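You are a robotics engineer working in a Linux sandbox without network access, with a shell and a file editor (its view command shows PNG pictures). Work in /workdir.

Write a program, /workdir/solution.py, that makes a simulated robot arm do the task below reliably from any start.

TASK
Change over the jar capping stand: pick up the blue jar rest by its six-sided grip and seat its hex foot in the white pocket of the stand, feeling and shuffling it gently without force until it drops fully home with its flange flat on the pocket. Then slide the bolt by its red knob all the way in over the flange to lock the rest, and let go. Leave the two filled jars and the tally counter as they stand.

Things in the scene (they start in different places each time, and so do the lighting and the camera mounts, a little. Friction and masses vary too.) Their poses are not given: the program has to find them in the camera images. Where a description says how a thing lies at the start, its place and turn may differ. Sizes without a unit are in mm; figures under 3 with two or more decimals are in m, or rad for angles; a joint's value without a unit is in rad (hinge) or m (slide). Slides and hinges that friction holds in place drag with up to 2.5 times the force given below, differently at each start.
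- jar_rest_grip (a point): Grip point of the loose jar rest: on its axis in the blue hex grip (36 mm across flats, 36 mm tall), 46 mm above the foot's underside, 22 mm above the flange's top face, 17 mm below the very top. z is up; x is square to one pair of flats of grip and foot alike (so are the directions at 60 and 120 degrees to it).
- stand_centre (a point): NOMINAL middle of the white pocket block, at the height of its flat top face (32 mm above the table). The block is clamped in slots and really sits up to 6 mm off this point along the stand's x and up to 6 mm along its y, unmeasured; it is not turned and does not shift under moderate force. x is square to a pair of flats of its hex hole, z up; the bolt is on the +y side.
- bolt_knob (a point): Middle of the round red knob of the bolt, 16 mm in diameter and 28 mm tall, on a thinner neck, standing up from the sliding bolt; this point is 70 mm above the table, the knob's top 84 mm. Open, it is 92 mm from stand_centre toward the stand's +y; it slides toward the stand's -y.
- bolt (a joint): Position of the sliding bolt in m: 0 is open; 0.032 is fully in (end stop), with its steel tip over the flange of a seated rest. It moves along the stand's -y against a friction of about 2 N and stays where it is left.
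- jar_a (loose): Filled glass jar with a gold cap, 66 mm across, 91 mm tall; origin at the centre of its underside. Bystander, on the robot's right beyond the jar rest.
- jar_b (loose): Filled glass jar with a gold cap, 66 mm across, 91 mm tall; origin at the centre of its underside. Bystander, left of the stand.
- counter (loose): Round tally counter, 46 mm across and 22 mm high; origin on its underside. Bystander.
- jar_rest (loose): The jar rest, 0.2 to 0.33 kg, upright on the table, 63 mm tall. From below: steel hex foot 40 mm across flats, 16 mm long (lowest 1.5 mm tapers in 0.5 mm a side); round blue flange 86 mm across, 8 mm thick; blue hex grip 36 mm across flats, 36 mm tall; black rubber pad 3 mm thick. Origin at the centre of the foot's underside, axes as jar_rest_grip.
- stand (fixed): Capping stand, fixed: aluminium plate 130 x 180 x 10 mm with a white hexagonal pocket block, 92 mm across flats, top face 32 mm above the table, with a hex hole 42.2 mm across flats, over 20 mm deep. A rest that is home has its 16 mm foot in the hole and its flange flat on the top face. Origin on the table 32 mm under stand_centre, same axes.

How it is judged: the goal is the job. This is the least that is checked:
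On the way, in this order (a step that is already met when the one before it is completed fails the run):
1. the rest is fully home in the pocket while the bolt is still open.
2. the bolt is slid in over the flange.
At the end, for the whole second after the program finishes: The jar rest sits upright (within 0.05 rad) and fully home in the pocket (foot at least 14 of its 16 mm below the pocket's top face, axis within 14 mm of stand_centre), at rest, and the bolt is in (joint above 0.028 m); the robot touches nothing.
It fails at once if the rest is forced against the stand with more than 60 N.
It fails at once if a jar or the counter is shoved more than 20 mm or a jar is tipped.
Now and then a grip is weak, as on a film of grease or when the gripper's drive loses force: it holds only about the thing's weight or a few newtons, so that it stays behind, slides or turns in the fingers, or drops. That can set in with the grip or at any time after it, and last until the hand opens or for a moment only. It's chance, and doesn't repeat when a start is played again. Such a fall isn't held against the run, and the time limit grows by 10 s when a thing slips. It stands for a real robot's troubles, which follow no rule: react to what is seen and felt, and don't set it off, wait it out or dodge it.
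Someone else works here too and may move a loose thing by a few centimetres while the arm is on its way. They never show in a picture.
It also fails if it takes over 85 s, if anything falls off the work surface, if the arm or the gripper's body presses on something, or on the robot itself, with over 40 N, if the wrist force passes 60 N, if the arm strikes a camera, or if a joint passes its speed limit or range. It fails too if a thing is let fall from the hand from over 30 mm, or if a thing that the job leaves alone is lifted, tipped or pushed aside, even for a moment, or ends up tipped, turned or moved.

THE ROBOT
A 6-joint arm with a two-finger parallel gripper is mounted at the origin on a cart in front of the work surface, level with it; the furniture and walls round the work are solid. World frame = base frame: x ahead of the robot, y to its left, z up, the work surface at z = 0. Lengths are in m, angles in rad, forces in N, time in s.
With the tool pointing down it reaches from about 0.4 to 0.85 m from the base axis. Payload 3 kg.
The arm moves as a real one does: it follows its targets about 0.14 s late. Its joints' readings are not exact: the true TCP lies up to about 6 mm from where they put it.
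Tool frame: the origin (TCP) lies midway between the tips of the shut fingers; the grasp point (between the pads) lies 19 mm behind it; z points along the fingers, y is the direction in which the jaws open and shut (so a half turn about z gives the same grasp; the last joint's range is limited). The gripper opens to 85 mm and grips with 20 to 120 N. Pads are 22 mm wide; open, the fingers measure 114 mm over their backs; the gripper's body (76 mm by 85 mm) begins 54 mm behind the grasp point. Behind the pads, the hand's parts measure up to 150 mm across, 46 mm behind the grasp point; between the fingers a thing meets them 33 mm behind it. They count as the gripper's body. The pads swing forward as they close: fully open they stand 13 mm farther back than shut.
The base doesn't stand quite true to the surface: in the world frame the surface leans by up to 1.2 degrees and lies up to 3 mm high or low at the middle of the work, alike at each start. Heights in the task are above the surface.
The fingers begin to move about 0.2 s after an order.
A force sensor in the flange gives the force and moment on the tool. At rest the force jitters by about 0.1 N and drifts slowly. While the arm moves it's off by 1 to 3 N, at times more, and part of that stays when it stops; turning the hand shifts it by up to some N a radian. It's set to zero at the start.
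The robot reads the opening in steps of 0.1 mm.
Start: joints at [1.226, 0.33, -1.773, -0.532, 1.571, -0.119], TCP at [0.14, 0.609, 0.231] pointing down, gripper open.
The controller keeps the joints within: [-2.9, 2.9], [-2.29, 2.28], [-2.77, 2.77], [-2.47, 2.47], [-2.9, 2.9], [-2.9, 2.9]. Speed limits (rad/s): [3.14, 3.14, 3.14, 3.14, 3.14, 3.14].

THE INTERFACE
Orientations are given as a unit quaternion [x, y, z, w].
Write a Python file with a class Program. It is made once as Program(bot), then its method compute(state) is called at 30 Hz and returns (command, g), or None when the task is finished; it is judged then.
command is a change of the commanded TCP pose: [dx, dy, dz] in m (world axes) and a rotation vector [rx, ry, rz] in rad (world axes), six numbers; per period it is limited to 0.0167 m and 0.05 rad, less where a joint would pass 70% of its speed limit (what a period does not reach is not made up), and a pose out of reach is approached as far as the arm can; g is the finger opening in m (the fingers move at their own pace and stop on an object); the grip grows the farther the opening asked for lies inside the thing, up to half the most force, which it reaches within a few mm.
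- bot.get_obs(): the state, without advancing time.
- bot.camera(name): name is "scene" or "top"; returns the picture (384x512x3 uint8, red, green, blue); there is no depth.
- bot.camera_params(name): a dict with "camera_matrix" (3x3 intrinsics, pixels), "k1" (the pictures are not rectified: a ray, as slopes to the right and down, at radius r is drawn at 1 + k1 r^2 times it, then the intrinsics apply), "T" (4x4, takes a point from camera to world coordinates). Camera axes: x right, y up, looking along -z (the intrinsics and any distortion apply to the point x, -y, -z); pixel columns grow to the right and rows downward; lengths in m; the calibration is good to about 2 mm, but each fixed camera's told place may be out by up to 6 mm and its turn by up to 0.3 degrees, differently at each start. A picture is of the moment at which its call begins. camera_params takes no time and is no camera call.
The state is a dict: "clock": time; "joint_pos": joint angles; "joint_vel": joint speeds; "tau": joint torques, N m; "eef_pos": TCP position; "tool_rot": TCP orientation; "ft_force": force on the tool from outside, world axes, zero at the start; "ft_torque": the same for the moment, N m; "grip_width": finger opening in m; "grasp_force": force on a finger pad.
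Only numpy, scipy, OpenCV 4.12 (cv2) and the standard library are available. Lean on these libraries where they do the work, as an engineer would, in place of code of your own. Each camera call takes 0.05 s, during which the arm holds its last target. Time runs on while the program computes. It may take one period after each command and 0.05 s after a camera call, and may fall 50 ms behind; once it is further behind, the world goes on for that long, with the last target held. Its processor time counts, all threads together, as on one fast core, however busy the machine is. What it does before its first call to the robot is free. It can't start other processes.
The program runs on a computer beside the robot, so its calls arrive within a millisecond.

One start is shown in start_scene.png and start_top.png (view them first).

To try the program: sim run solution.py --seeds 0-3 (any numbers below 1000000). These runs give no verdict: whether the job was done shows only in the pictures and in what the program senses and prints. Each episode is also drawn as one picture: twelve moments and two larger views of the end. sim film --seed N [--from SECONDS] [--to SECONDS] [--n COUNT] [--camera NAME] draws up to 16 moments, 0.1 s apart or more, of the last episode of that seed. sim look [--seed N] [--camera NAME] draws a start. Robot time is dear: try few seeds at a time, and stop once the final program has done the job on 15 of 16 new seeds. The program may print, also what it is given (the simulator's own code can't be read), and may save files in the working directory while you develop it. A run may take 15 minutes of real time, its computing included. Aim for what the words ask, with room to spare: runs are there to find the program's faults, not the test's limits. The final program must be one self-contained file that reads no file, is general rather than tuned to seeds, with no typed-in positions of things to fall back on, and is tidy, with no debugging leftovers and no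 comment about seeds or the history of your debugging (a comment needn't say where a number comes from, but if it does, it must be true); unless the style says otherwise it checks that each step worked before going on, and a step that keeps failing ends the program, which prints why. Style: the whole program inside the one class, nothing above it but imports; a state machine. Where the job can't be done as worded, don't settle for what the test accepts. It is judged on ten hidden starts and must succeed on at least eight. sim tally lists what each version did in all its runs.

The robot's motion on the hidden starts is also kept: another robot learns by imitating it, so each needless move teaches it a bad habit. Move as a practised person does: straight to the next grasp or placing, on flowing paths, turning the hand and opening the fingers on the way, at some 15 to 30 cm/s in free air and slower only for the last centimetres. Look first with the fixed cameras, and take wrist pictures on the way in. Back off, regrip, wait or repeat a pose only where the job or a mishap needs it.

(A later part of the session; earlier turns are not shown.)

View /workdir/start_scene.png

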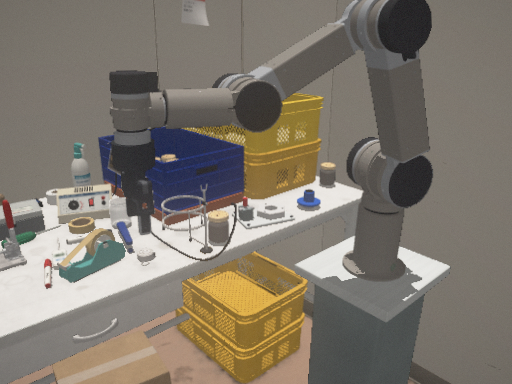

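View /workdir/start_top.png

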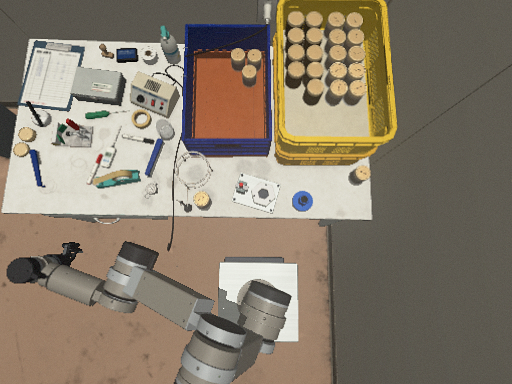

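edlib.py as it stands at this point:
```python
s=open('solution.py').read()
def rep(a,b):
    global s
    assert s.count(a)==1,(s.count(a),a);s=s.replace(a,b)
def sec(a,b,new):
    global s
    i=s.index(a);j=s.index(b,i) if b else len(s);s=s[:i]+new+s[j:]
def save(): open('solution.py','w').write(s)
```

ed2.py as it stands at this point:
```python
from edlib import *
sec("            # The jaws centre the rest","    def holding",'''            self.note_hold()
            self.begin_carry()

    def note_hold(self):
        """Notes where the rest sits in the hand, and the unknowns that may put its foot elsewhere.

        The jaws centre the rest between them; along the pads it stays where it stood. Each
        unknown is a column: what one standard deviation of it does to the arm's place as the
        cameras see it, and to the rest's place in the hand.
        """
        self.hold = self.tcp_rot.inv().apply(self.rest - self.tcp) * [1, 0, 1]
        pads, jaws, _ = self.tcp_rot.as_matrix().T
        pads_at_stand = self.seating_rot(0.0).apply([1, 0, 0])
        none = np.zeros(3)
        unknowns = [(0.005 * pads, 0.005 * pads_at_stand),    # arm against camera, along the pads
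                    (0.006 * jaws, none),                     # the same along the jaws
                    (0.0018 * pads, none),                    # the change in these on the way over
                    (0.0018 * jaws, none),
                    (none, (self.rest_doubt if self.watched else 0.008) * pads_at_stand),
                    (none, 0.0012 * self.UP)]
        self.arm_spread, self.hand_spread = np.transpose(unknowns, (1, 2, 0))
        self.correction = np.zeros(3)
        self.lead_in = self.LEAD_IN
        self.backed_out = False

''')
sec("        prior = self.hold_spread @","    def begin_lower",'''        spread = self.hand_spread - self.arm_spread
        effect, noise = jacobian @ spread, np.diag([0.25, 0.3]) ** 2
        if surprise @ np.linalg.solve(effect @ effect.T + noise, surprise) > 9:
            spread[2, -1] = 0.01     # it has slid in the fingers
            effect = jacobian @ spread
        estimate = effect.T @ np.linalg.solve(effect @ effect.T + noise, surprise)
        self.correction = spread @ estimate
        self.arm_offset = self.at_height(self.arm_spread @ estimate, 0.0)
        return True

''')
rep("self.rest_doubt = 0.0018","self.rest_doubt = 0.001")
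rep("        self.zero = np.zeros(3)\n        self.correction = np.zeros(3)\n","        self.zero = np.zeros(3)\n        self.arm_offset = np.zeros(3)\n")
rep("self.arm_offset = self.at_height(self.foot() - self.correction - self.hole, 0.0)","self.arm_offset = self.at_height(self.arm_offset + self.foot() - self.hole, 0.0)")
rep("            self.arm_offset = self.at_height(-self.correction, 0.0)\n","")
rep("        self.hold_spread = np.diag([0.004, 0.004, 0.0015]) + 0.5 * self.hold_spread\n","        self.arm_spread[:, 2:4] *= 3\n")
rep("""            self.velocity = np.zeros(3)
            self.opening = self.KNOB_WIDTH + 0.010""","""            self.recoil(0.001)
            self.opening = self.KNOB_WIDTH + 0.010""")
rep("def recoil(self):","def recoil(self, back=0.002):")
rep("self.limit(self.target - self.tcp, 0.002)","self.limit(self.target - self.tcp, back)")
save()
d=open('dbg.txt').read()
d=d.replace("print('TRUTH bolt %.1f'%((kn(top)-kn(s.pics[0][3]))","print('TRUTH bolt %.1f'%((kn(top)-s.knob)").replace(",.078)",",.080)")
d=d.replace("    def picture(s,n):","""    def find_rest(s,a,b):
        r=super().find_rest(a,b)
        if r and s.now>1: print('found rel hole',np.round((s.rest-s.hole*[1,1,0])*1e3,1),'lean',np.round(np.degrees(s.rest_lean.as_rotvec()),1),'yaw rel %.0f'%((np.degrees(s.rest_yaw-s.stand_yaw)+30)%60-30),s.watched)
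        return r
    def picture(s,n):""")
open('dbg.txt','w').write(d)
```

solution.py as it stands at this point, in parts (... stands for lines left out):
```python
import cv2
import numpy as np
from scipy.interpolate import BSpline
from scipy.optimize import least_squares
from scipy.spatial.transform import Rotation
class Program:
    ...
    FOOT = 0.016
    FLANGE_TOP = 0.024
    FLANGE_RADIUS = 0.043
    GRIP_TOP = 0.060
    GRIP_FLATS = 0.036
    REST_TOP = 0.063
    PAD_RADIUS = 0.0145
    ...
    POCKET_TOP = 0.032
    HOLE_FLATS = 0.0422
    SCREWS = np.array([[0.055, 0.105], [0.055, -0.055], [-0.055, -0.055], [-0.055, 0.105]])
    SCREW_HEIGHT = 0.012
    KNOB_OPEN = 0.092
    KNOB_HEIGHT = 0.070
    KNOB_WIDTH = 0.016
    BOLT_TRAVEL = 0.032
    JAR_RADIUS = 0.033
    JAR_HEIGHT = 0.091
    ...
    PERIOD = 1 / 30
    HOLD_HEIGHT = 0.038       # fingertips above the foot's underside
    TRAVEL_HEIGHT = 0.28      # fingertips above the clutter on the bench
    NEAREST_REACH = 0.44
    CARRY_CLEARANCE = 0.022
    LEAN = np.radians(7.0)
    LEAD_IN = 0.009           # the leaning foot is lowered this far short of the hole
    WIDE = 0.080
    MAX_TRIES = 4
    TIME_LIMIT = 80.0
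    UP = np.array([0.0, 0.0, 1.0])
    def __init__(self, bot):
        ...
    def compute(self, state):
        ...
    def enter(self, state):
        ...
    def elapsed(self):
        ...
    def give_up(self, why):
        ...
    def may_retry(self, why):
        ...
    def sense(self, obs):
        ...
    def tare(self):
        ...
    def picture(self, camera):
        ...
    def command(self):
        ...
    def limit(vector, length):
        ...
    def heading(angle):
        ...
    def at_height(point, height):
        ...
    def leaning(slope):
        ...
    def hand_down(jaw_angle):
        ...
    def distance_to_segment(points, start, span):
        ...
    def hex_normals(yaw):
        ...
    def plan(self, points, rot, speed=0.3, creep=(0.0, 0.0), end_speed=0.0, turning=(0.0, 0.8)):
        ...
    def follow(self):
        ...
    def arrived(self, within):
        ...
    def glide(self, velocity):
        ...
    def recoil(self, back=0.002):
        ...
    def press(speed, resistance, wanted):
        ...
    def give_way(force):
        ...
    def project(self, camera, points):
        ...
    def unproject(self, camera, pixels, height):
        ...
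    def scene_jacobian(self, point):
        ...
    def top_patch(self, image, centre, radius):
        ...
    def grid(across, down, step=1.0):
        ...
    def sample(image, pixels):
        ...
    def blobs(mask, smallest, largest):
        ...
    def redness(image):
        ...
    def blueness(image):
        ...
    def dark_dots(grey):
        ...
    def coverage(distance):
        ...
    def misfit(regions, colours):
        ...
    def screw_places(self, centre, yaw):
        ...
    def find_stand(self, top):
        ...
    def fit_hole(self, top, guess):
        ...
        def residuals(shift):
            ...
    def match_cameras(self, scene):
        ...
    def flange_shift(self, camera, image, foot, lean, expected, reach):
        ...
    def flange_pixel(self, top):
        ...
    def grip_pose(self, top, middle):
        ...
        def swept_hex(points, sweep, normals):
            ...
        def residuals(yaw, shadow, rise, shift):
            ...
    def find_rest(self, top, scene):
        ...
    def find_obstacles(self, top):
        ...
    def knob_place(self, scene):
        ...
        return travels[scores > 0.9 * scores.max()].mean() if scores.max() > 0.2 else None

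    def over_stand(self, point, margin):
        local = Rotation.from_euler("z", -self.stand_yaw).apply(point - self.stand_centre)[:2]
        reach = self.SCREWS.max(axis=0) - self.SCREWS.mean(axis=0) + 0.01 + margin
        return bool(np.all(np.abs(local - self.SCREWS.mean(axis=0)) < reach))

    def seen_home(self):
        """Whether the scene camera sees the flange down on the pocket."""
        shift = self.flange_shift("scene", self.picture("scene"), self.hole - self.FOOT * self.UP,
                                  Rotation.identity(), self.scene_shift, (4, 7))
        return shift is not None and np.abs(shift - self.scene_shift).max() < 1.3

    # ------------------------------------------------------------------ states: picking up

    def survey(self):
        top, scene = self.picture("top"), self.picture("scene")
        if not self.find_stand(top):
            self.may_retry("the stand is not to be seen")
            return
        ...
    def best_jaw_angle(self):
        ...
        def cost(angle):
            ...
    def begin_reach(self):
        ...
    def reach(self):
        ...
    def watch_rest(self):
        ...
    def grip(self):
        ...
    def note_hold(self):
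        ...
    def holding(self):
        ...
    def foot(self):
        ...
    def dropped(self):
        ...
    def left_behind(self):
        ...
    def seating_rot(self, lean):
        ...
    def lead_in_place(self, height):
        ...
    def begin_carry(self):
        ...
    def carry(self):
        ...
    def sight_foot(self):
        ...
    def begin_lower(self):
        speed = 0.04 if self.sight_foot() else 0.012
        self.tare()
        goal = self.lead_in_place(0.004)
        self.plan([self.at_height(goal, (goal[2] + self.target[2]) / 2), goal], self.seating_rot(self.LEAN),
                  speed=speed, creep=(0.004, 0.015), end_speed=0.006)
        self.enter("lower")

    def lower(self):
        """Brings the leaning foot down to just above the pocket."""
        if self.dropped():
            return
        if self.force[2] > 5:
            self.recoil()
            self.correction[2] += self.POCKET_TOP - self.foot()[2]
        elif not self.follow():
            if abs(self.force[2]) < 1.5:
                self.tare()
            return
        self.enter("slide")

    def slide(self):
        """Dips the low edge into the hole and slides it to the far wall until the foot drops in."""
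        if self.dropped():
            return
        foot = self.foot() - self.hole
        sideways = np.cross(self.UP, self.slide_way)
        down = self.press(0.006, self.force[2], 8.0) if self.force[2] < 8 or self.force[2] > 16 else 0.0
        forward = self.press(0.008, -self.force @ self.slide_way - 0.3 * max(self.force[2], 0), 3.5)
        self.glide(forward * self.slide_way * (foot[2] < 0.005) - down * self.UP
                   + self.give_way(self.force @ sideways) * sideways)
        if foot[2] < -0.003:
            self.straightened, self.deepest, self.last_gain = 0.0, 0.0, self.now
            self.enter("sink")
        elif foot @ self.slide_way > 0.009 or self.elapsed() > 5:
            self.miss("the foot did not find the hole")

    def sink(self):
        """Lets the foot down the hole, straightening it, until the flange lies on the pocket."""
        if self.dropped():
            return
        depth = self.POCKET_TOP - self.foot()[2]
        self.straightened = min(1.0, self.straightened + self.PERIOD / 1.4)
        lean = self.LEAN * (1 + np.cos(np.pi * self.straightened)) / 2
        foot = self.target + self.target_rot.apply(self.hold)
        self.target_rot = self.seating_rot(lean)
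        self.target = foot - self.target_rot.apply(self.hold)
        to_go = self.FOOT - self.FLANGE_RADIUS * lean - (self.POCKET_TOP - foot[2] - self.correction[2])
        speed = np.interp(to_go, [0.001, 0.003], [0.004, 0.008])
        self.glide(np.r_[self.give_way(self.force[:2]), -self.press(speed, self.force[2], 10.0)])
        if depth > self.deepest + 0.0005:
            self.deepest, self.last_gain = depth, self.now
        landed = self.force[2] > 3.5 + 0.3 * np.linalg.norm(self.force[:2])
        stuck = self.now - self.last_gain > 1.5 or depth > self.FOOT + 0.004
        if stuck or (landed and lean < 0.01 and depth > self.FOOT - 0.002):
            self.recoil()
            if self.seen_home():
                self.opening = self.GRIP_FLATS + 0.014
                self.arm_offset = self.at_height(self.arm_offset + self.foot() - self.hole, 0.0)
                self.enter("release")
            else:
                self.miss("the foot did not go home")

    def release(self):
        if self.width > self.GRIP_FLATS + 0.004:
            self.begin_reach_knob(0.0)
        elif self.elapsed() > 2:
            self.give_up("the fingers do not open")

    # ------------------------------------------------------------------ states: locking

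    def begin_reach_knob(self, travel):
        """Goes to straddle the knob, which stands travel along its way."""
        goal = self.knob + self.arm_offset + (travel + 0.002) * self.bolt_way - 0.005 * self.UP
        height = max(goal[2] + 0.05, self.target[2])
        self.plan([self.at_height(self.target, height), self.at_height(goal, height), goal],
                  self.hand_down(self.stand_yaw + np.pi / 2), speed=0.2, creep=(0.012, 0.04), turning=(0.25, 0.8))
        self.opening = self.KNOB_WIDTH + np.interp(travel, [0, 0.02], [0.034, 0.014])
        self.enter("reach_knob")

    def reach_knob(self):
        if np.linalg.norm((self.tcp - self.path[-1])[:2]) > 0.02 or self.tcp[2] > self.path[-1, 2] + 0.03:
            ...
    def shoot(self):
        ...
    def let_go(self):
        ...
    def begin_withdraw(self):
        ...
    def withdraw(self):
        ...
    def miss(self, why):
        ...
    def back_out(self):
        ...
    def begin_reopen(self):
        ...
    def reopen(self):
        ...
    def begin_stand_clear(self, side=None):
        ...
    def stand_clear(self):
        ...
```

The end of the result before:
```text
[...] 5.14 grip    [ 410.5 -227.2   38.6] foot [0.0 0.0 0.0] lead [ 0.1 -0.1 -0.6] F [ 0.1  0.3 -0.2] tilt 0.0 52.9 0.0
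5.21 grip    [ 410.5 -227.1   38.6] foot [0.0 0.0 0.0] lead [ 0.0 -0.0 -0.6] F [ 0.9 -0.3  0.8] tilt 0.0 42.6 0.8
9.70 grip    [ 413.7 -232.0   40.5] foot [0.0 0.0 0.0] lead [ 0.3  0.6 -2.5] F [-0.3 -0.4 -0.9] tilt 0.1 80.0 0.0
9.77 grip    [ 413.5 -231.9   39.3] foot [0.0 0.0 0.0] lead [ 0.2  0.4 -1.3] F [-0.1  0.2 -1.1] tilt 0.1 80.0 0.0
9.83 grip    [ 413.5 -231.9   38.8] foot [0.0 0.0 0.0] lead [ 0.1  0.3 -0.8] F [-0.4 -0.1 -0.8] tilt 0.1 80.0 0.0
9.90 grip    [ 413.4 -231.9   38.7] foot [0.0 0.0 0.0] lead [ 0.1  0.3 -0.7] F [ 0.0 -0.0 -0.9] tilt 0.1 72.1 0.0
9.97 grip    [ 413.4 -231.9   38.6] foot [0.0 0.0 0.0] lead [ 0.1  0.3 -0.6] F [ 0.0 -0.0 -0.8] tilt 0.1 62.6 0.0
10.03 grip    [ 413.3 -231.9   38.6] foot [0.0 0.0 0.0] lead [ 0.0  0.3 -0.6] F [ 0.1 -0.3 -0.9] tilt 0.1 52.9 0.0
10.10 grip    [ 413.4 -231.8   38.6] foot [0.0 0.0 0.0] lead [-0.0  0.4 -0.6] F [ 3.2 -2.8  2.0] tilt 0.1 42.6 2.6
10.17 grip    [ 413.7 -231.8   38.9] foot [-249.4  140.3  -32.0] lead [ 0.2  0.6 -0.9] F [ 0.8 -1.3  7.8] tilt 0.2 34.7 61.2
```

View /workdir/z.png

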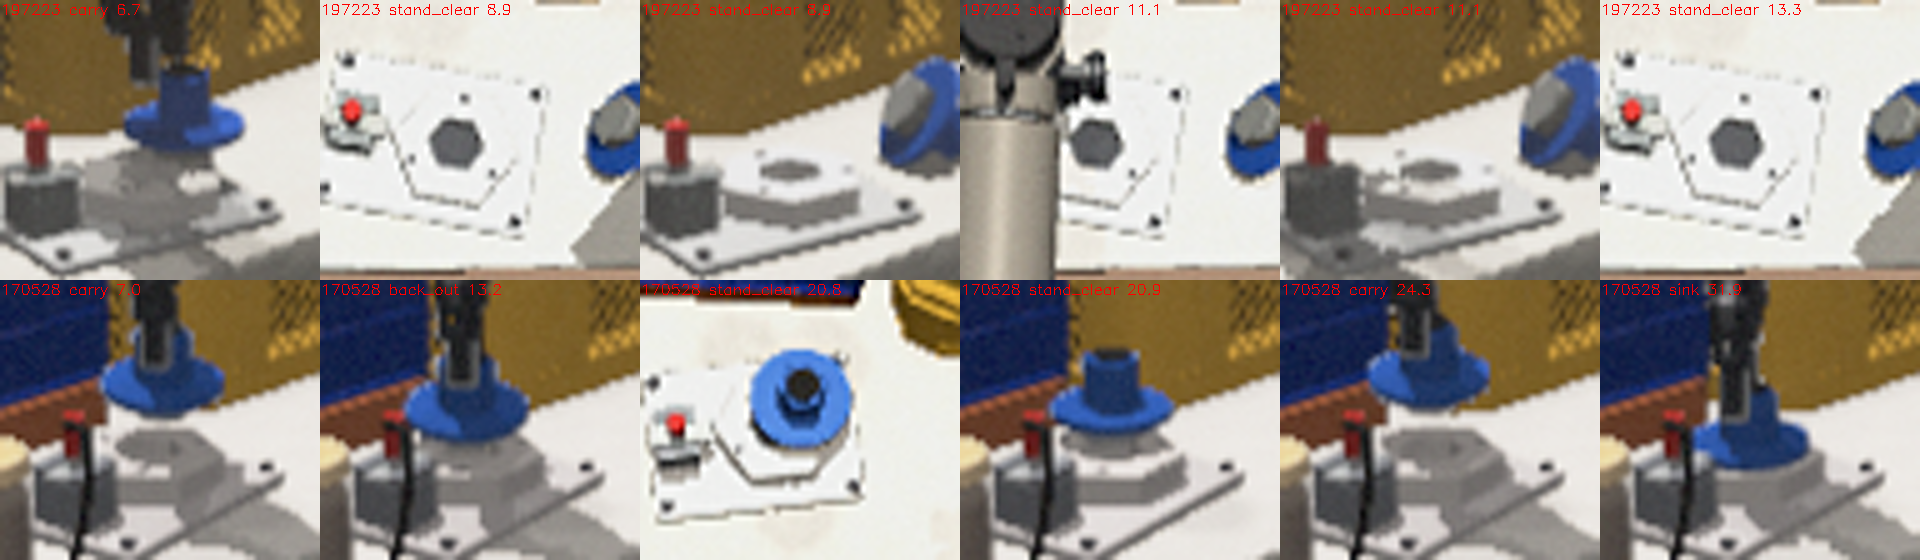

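```bash
cd /workdir; cat > ed3.py <<'E'
from edlib import *
sec("    def lower(self):","    def release(self)",'''    def lower(self):
        """Brings the leaning foot down to just above the pocket."""
        if self.dropped():
            return
        if self.force[2] > 5:
            self.recoil()
        elif not self.follow():
            if abs(self.force[2]) < 1.5:
                self.tare()
            return
        self.begin_feeling("slide")

    def begin_feeling(self, state):
        self.farthest, self.last_gain = -np.inf, self.now
        self.straightened = 0.0
        self.enter(state)

    def stalled(self, progress):
        if progress > self.farthest + 0.0005:
            self.farthest, self.last_gain = progress, self.now
        return self.now - self.last_gain > 1.3

    def slide(self):
        """Dips the low edge into the hole and slides it to the far wall until the foot drops in."""
        if self.dropped():
            return
        foot = self.foot() - self.hole
        if self.force[2] > 5 and foot[2] > 0.0035:
            # A touch this early means that the rest has slid down in the fingers.
            self.hold[2] += foot[2] - 0.001
        sideways = np.cross(self.UP, self.slide_way)
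        down = self.press(0.006, self.force[2], 8.0) if self.force[2] < 8 or self.force[2] > 16 else 0.0
        forward = self.press(0.008, -self.force @ self.slide_way - 0.3 * max(self.force[2], 0), 3.5)
        self.glide(forward * self.slide_way * (foot[2] < 0.005) - down * self.UP
                   + self.give_way(self.force @ sideways) * sideways)
        if foot[2] < -0.003:
            self.begin_feeling("sink")
        elif foot @ self.slide_way > 0.009 or self.stalled(foot @ self.slide_way - 2 * foot[2]):
            self.miss("the foot did not find the hole")

    def sink(self):
        """Lets the foot down the hole, straightening it, until the flange lies on the pocket."""
        if self.dropped():
            return
        depth = self.POCKET_TOP - self.foot()[2]
        self.straightened = min(1.0, self.straightened + self.PERIOD / 1.4)
        lean = self.LEAN * (1 + np.cos(np.pi * self.straightened)) / 2
        foot = self.target + self.target_rot.apply(self.hold)
        self.target_rot = self.seating_rot(lean)
        self.target = foot - self.target_rot.apply(self.hold)
        to_go = self.FOOT - self.FLANGE_RADIUS * lean - (self.POCKET_TOP - foot[2] - self.correction[2])
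        speed = np.interp(to_go, [0.001, 0.003], [0.004, 0.008])
        self.glide(np.r_[self.give_way(self.force[:2]), -self.press(speed, self.force[2], 10.0)])
        landed = lean < 0.01 and self.force[2] > 3.5 + 0.4 * np.linalg.norm(self.force[:2])
        if self.stalled(depth) or depth > self.FOOT + 0.004 or (landed and depth > self.FOOT - 0.003):
            self.recoil()
            if self.seen_home(0.004):
                self.opening = self.GRIP_FLATS + 0.014
                self.arm_offset = self.at_height(self.arm_offset + self.foot() - self.hole, 0.0)
                self.enter("release")
            else:
                self.miss("the foot did not go home")

''')
sec("    def seen_home","    # ------------------------------------------------------------------ states: picking",'''    def seen_home(self, tolerance=0.003):
        """Whether the scene camera sees the flange down on the pocket."""
        shift = self.flange_shift("scene", self.picture("scene"), self.hole - self.FOOT * self.UP,
                                  Rotation.identity(), self.scene_shift, (4, 7))
        if shift is None:
            return False
        aside, above = (shift - self.scene_shift) / self.scene_jacobian(self.hole)[1, 2]
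        return abs(aside) < 0.005 and -0.005 < above < tolerance

''')
rep('''        self.enter("reach_knob")

    def reach_knob(self):
''','''        self.seating_checked = False
        self.enter("reach_knob")

    def reach_knob(self):
        """Rises from the rest, checks on the way that it has stayed home, and straddles the knob."""
        if not self.seating_checked and self.elapsed() > 0.5:
            self.seating_checked = self.seen_home()
            if not self.seating_checked:
                self.rest = self.hole
                if self.may_retry("the rest is not home after letting go"):
                    self.begin_stand_clear()
                return
''')
save()
d=open('dbg.txt').read()
d=d.replace("    def picture(s,n):","""    def flange_shift(s,c,im,foot,lean,e,reach):
        r=super().flange_shift(c,im,foot,lean,e,reach)
        if reach==(4,7): s.ev.append('[home %s]'%(None if r is None else np.round((r-e)/s.scene_jacobian(s.hole)[1,2]*1e3,1)))
        return r
    def picture(s,n):""")
open('dbg.txt','w').write(d)
E
python3 ed3.py; cat solution.py dbg.txt > dev.py; sim run dev.py --seeds 12-23 | grep -v drawn
```

```text
seed 12: ran (20.32 s, 0.09 s of it while the program computed)
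  peaks (forces smoothed over 0.04 s; joint_speed as a share of its limit): {'wrist_N': 20.15, 'joint_speed': 0.56}
  printed:
    seat err (slide,side,z) [2.5 2.3 0.1] corr [0.5 5.1 0.1] w 35.0
    bolt travel 32.7 w 15.8 sq 8
    The rest is seated and the bolt is in.
    TRUTH bolt 32.5 rest [-0.9  0.1] scene 0.031250000000000035
    177603 survey 0.0 reach 0.2 grip 5.1 carry 5.6 lower 7.4 slide 8.1 sink 10.4 [home [0.1 1.5]] release 13.0 reach_knob 13.2 [home [0.7 1.6]] shoot 14.8 let_go 16.6 withdraw 16.8 [home [1.6 1.4]] finished 17.7 finished 17.7
    {'grip': 8, 'lower': 1, 'slide': 13, 'sink': 12, 'release': 18, 'reach_knob': 7, 'shoot': 17, 'let_go': 21, 'withdraw': 2, 'finished': 1}
seed 13: ran (25.78 s, 0.1 s of it while the program computed)
  peaks (forces smoothed over 0.04 s; joint_speed as a share of its limit): {'wrist_N': 20.74, 'joint_speed': 0.55}; upsets: ['jar_rest was moved 32 mm at 3.0 s']
  printed:
    11.8 s: the foot did not go home; trying again
    seat err (slide,side,z) [-1.3 -0.6  0. ] corr [ 3.6 -2.3  0.2] w 34.5
    bolt travel 36.0 w 15.8 sq 6
    The rest is seated and the bolt is in.
    TRUTH bolt 31.7 rest [-0.7  1.1] scene 0.03050000000000003
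    196421 survey 0.0 reach 0.2 reach 3.4 grip 4.8 carry 5.3 lower 6.7 slide 7.3 sink 9.1 [home [0.3 4.4]] back_out 11.8 lower 12.6 slide 13.0 sink 14.9 [home [0.2 0.6]] release 18.0 reach_knob 18.2 [home [0.6 0.5]] shoot 19.9 let_go 21.9 withdraw 22.2 [home [1.9 0.8]] finished 23.1 finished 23.1
    {'grip': 11, 'lower': 2, 'slide': 8, 'sink': 19, 'back_out': 9, 'release': 22, 'reach_knob': 12, 'shoot': 17, 'let_go': 21, 'withdraw': 2, 'finished': 2}
seed 14: ran (19.61 s, 0.09 s of it while the program computed)
  peaks (forces smoothed over 0.04 s; joint_speed as a share of its limit): {'wrist_N': 20.77, 'joint_speed': 0.55}
  printed:
    seat err (slide,side,z) [-3.2  0.1 -1.3] corr [-1.6  0.1 -0.1] w 34.6
    bolt travel 35.2 w 15.8 sq 6
    The rest is seated and the bolt is in.
    TRUTH bolt 31.8 rest [-0.7  0. ] scene 0.03350000000000004
    172280 survey 0.0 reach 0.2 grip 4.7 carry 5.2 lower 6.6 slide 7.3 sink 8.9 [home [1.6 0.1]] release 11.8 reach_knob 12.1 [home [1.1 0.4]] shoot 13.7 let_go 15.7 withdraw 16.0 [home [1.1 0.3]] finished 17.0 finished 17.0
    {'grip': 9, 'lower': 1, 'slide': 14, 'sink': 19, 'release': 19, 'reach_knob': 11, 'shoot': 13, 'let_go': 23, 'withdraw': 2, 'finished': 2}
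seed 15: ran (21.64 s, 0.09 s of it while the program computed)
  peaks (forces smoothed over 0.04 s; joint_speed as a share of its limit): {'wrist_N': 20.27, 'joint_speed': 0.56}
  printed:
    6.0 s: the rest slipped out of the fingers; trying again
    seat err (slide,side,z) [-1.3  1.4  0.8] corr [2.6 1.9 0.5] w 34.7
    bolt travel 32.4 w 15.8 sq 7
    The rest is seated and the bolt is in.
    TRUTH bolt 31.9 rest [-0.8 -0.2] scene 0.032000000000000035
    176030 survey 0.0 reach 0.2 grip 5.0 carry 5.6 reopen 6.1 reach 6.6 reach 6.6 grip 7.5 carry 8.0 lower 9.7 slide 10.4 sink 11.9 [home [-0.8  2.1]] release 14.3 reach_knob 14.6 [home [-0.6  2.2]] shoot 16.2 let_go 17.9 withdraw 18.1 [home [0.3 2.4]] finished 19.0 finished 19.0
    {'grip': 9, 'reopen': 1, 'lower': 1, 'slide': 1, 'sink': 16, 'release': 15, 'reach_knob': 6, 'shoot': 16, 'let_go': 21, 'withdraw': 2, 'finished': 2}
seed 16: ran (19.37 s, 0.09 s of it while the program computed)
  peaks (forces smoothed over 0.04 s; joint_speed as a share of its limit): {'wrist_N': 23.84, 'joint_speed': 0.56}; upsets: ['jar_rest was moved 20 mm at 3.3 s']
  printed:
    seat err (slide,side,z) [-1.3  0.8  0.3] corr [ 6.1 -2.8  0.5] w 34.6
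    bolt travel 30.0 w 15.8 sq 9
    The rest is seated and the bolt is in.
    TRUTH bolt 31.7 rest [-0.8 -0.7] scene 0.02975000000000003
    170457 survey 0.0 reach 0.2 reach 3.7 grip 5.0 carry 5.6 lower 7.3 slide 8.0 sink 9.6 [home [-1.7  0.8]] release 12.2 reach_knob 12.5 [home [-0.9  0.8]] shoot 14.0 let_go 15.6 withdraw 15.8 [home [0.4 0.8]] finished 16.7 finished 16.7
    {'grip': 9, 'lower': 1, 'slide': 7, 'sink': 14, 'release': 17, 'reach_knob': 8, 'shoot': 18, 'let_go': 25, 'withdraw': 2, 'finished': 2}
seed 17: ran (19.64 s, 0.09 s of it while the program computed)
  peaks (forces smoothed over 0.04 s; joint_speed as a share of its limit): {'wrist_N': 22.35, 'joint_speed': 0.56}
  printed:
    seat err (slide,side,z) [1.9 0.8 0.3] corr [1.5 6.3 0.4] w 34.6
    bolt travel 30.2 w 15.8 sq 8
    The rest is seated and the bolt is in.
    TRUTH bolt 31.6 rest [-0.8 -0. ] scene 0.03050000000000003
    193162 survey 0.0 reach 0.2 grip 5.0 carry 5.5 lower 7.2 slide 7.9 sink 9.5 [home [-1.3  1. ]] release 12.2 reach_knob 12.5 [home [-1.4  1.2]] shoot 14.1 let_go 15.7 withdraw 16.0 [home [1.9 0.8]] finished 17.0 finished 17.0
    {'grip': 8, 'lower': 1, 'slide': 7, 'sink': 18, 'release': 19, 'reach_knob': 7, 'shoot': 16, 'let_go': 23, 'withdraw': 1, 'finished': 2}
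seed 18: ran (20.51 s, 0.09 s of it while the program computed)
  peaks (forces smoothed over 0.04 s; joint_speed as a share of its limit): {'wrist_N': 17.86, 'joint_speed': 0.55}; upsets: ['jar_rest was moved 35 mm at 3.5 s']
  printed:
    seat err (slide,side,z) [0.1 1.4 0.3] corr [ 1.8  5.3 -0.3] w 34.6
    bolt travel 32.6 w 15.8 sq 8
    The rest is seated and the bolt is in.
    TRUTH bolt 31.2 rest [-1.  -0.7] scene 0.031750000000000035
    167423 survey 0.0 reach 0.2 reach 3.6 grip 6.5 carry 7.0 lower 8.5 slide 9.2 sink 10.7 [home [-3.   0.7]] release 13.3 reach_knob 13.5 [home [-2.2  0.4]] shoot 15.1 let_go 16.7 withdraw 17.0 [home [ 0.1 -0. ]] finished 17.9 finished 17.9
    {'grip': 9, 'lower': 1, 'slide': 1, 'sink': 13, 'release': 12, 'reach_knob': 9, 'shoot': 14, 'let_go': 19, 'withdraw': 2, 'finished': 2}
seed 19: ran (19.55 s, 0.08 s of it while the program computed)
  peaks (forces smoothed over 0.04 s; joint_speed as a share of its limit): {'wrist_N': 19.77, 'joint_speed': 0.54}
  printed:
    seat err (slide,side,z) [-0.1 -0.3 -0.7] corr [3.5 6.7 1.1] w 34.7
    bolt travel 35.0 w 15.8 sq 6
    The rest is seated and the bolt is in.
    TRUTH bolt 32.6 rest [-1.5  0.1] scene 0.03050000000000003
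    177984 survey 0.0 reach 0.2 grip 4.8 carry 5.4 lower 7.2 slide 8.0 sink 9.4 [home [1.9 0.4]] release 12.0 reach_knob 12.3 [home [1.7 0.4]] shoot 13.8 let_go 15.8 withdraw 16.1 [home [1.7 0.5]] finished 16.9 finished 16.9
    {'grip': 8, 'lower': 1, 'slide': 3, 'sink': 11, 'release': 16, 'reach_knob': 8, 'shoot': 16, 'let_go': 21, 'withdraw': 2, 'finished': 2}
seed 20: ran (48.29 s, 0.26 s of it while the program computed)
  peaks (forces smoothed over 0.04 s; joint_speed as a share of its limit): {'wrist_N': 48.75, 'joint_speed': 0.39}; upsets: ['jar_rest was moved 26 mm at 2.9 s']
  printed:
    12.6 s: the foot did not go home; trying again
    18.4 s: the foot did not go home; trying again
    found rel hole [-1.6 -5.2 24.1] lean [-14.1   2.7   0. ] yaw rel 4 True
    29.3 s: the foot did not find the hole; trying again
    36.4 s: the foot did not find the hole; trying again
    found rel hole [-0.   0.6 17.4] lean [0. 0. 0.] yaw rel -6 True
    bolt travel 37.0 w 15.8 sq 6
    The rest is seated and the bolt is in.
    TRUTH bolt 33.1 rest [0.3 0.6] scene 0.03050000000000003
    202954 survey 0.0 reach 0.2 reach 3.3 grip 5.2 carry 5.8 lower 7.1 slide 7.8 sink 10.3 [home [ 1.9 10.4]] back_out 12.6 lower 13.3 slide 13.7 sink 16.1 [home [ 2.1 10.6]] stand_clear 18.4 reach 20.5 reach 21.3 grip 23.3 carry 23.8 lower 24.6 slide 25.3 back_out 29.3 lower 29.9 slide 30.5 stand_clear 36.4 [home [0.4 1.1]] reach_knob 38.6 [home [0.4 1. ]] shoot 41.8 let_go 43.9 withdraw 44.2 [home [1.6 0.8]] finished 45.1 finished 45.1
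    {'grip': 34, 'lower': 2, 'slide': 23, 'sink': 22, 'back_out': 15, 'stand_clear': 15, 'reach_knob': 2, 'shoot': 19, 'let_go': 16, 'withdraw': 1, 'finished': 2}
seed 21: ran (22.14 s, 0.07 s of it while the program computed)
  peaks (forces smoothed over 0.04 s; joint_speed as a share of its limit): {'wrist_N': 24.99, 'joint_speed': 0.54}
  printed:
    5.9 s: the rest slipped out of the fingers; trying again
    seat err (slide,side,z) [-0.3  0.3 -0.9] corr [3.4 3.1 0.6] w 34.6
    bolt travel 37.4 w 15.8 sq 7
    The rest is seated and the bolt is in.
    TRUTH bolt 33.0 rest [-1.5  0.2] scene 0.032000000000000035
    195664 survey 0.0 reach 0.2 grip 4.9 carry 5.5 reopen 5.9 reach 6.4 grip 7.3 carry 7.8 lower 9.5 slide 10.2 sink 11.6 [home [0.1 0.9]] release 14.3 reach_knob 14.6 [home [-0.1  0.8]] shoot 16.1 let_go 18.4 withdraw 18.6 [home [1.4 0.8]] finished 19.5 finished 19.5
    {'grip': 9, 'reopen': 2, 'lower': 1, 'slide': 1, 'sink': 15, 'release': 13, 'reach_knob': 10, 'shoot': 32, 'let_go': 17, 'withdraw': 2, 'finished': 1}
seed 22: ran (19.43 s, 0.08 s of it while the program computed)
  peaks (forces smoothed over 0.04 s; joint_speed as a share of its limit): {'wrist_N': 21.56, 'joint_speed': 0.54}
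  printed:
    seat err (slide,side,z) [2.  2.4 0.1] corr [ 0.6 -2.6  0.3] w 34.7
    bolt travel 32.2 w 15.8 sq 8
    The rest is seated and the bolt is in.
    TRUTH bolt 31.9 rest [-1.   0.3] scene 0.03050000000000004
    199048 survey 0.0 reach 0.2 grip 4.8 carry 5.3 lower 6.6 slide 7.3 sink 9.2 [home [-1.3  0.9]] release 12.1 reach_knob 12.3 [home [-2.1  1.6]] shoot 13.9 let_go 15.6 withdraw 15.9 [home [2.1 0.8]] finished 16.8 finished 16.8
    {'grip': 9, 'lower': 1, 'slide': 9, 'sink': 19, 'release': 23, 'reach_knob': 11, 'shoot': 12, 'let_go': 18, 'withdraw': 2, 'finished': 2}
seed 23: ran (20.94 s, 0.09 s of it while the program computed)
  peaks (forces smoothed over 0.04 s; joint_speed as a share of its limit): {'wrist_N': 22.24, 'joint_speed': 0.54}; upsets: ['jar_rest was moved 27 mm at 3.0 s']
  printed:
    5.7 s: the rest slipped out of the fingers; trying again
    seat err (slide,side,z) [1.  0.7 0.4] corr [ 3.4 -0.2  0.2] w 34.6
    bolt travel 29.9 w 15.8 sq 8
    The rest is seated and the bolt is in.
    TRUTH bolt 30.9 rest [ 1.  -1.8] scene 0.02975000000000003
    179869 survey 0.0 reach 0.2 reach 3.4 grip 4.8 carry 5.3 reopen 5.8 reach 6.3 grip 7.1 carry 7.6 lower 9.1 slide 9.8 sink 12.1 [home [-0.3  1.5]] release 13.9 reach_knob 14.2 [home [0.1 1. ]] shoot 15.7 let_go 17.2 withdraw 17.4 [home [-0.   0.9]] finished 18.3 finished 18.3
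    {'grip': 9, 'reopen': 2, 'lower': 1, 'slide': 11, 'sink': 11, 'release': 19, 'reach_knob': 13, 'shoot': 13, 'let_go': 23, 'withdraw': 2, 'finished': 2}
12 run
```

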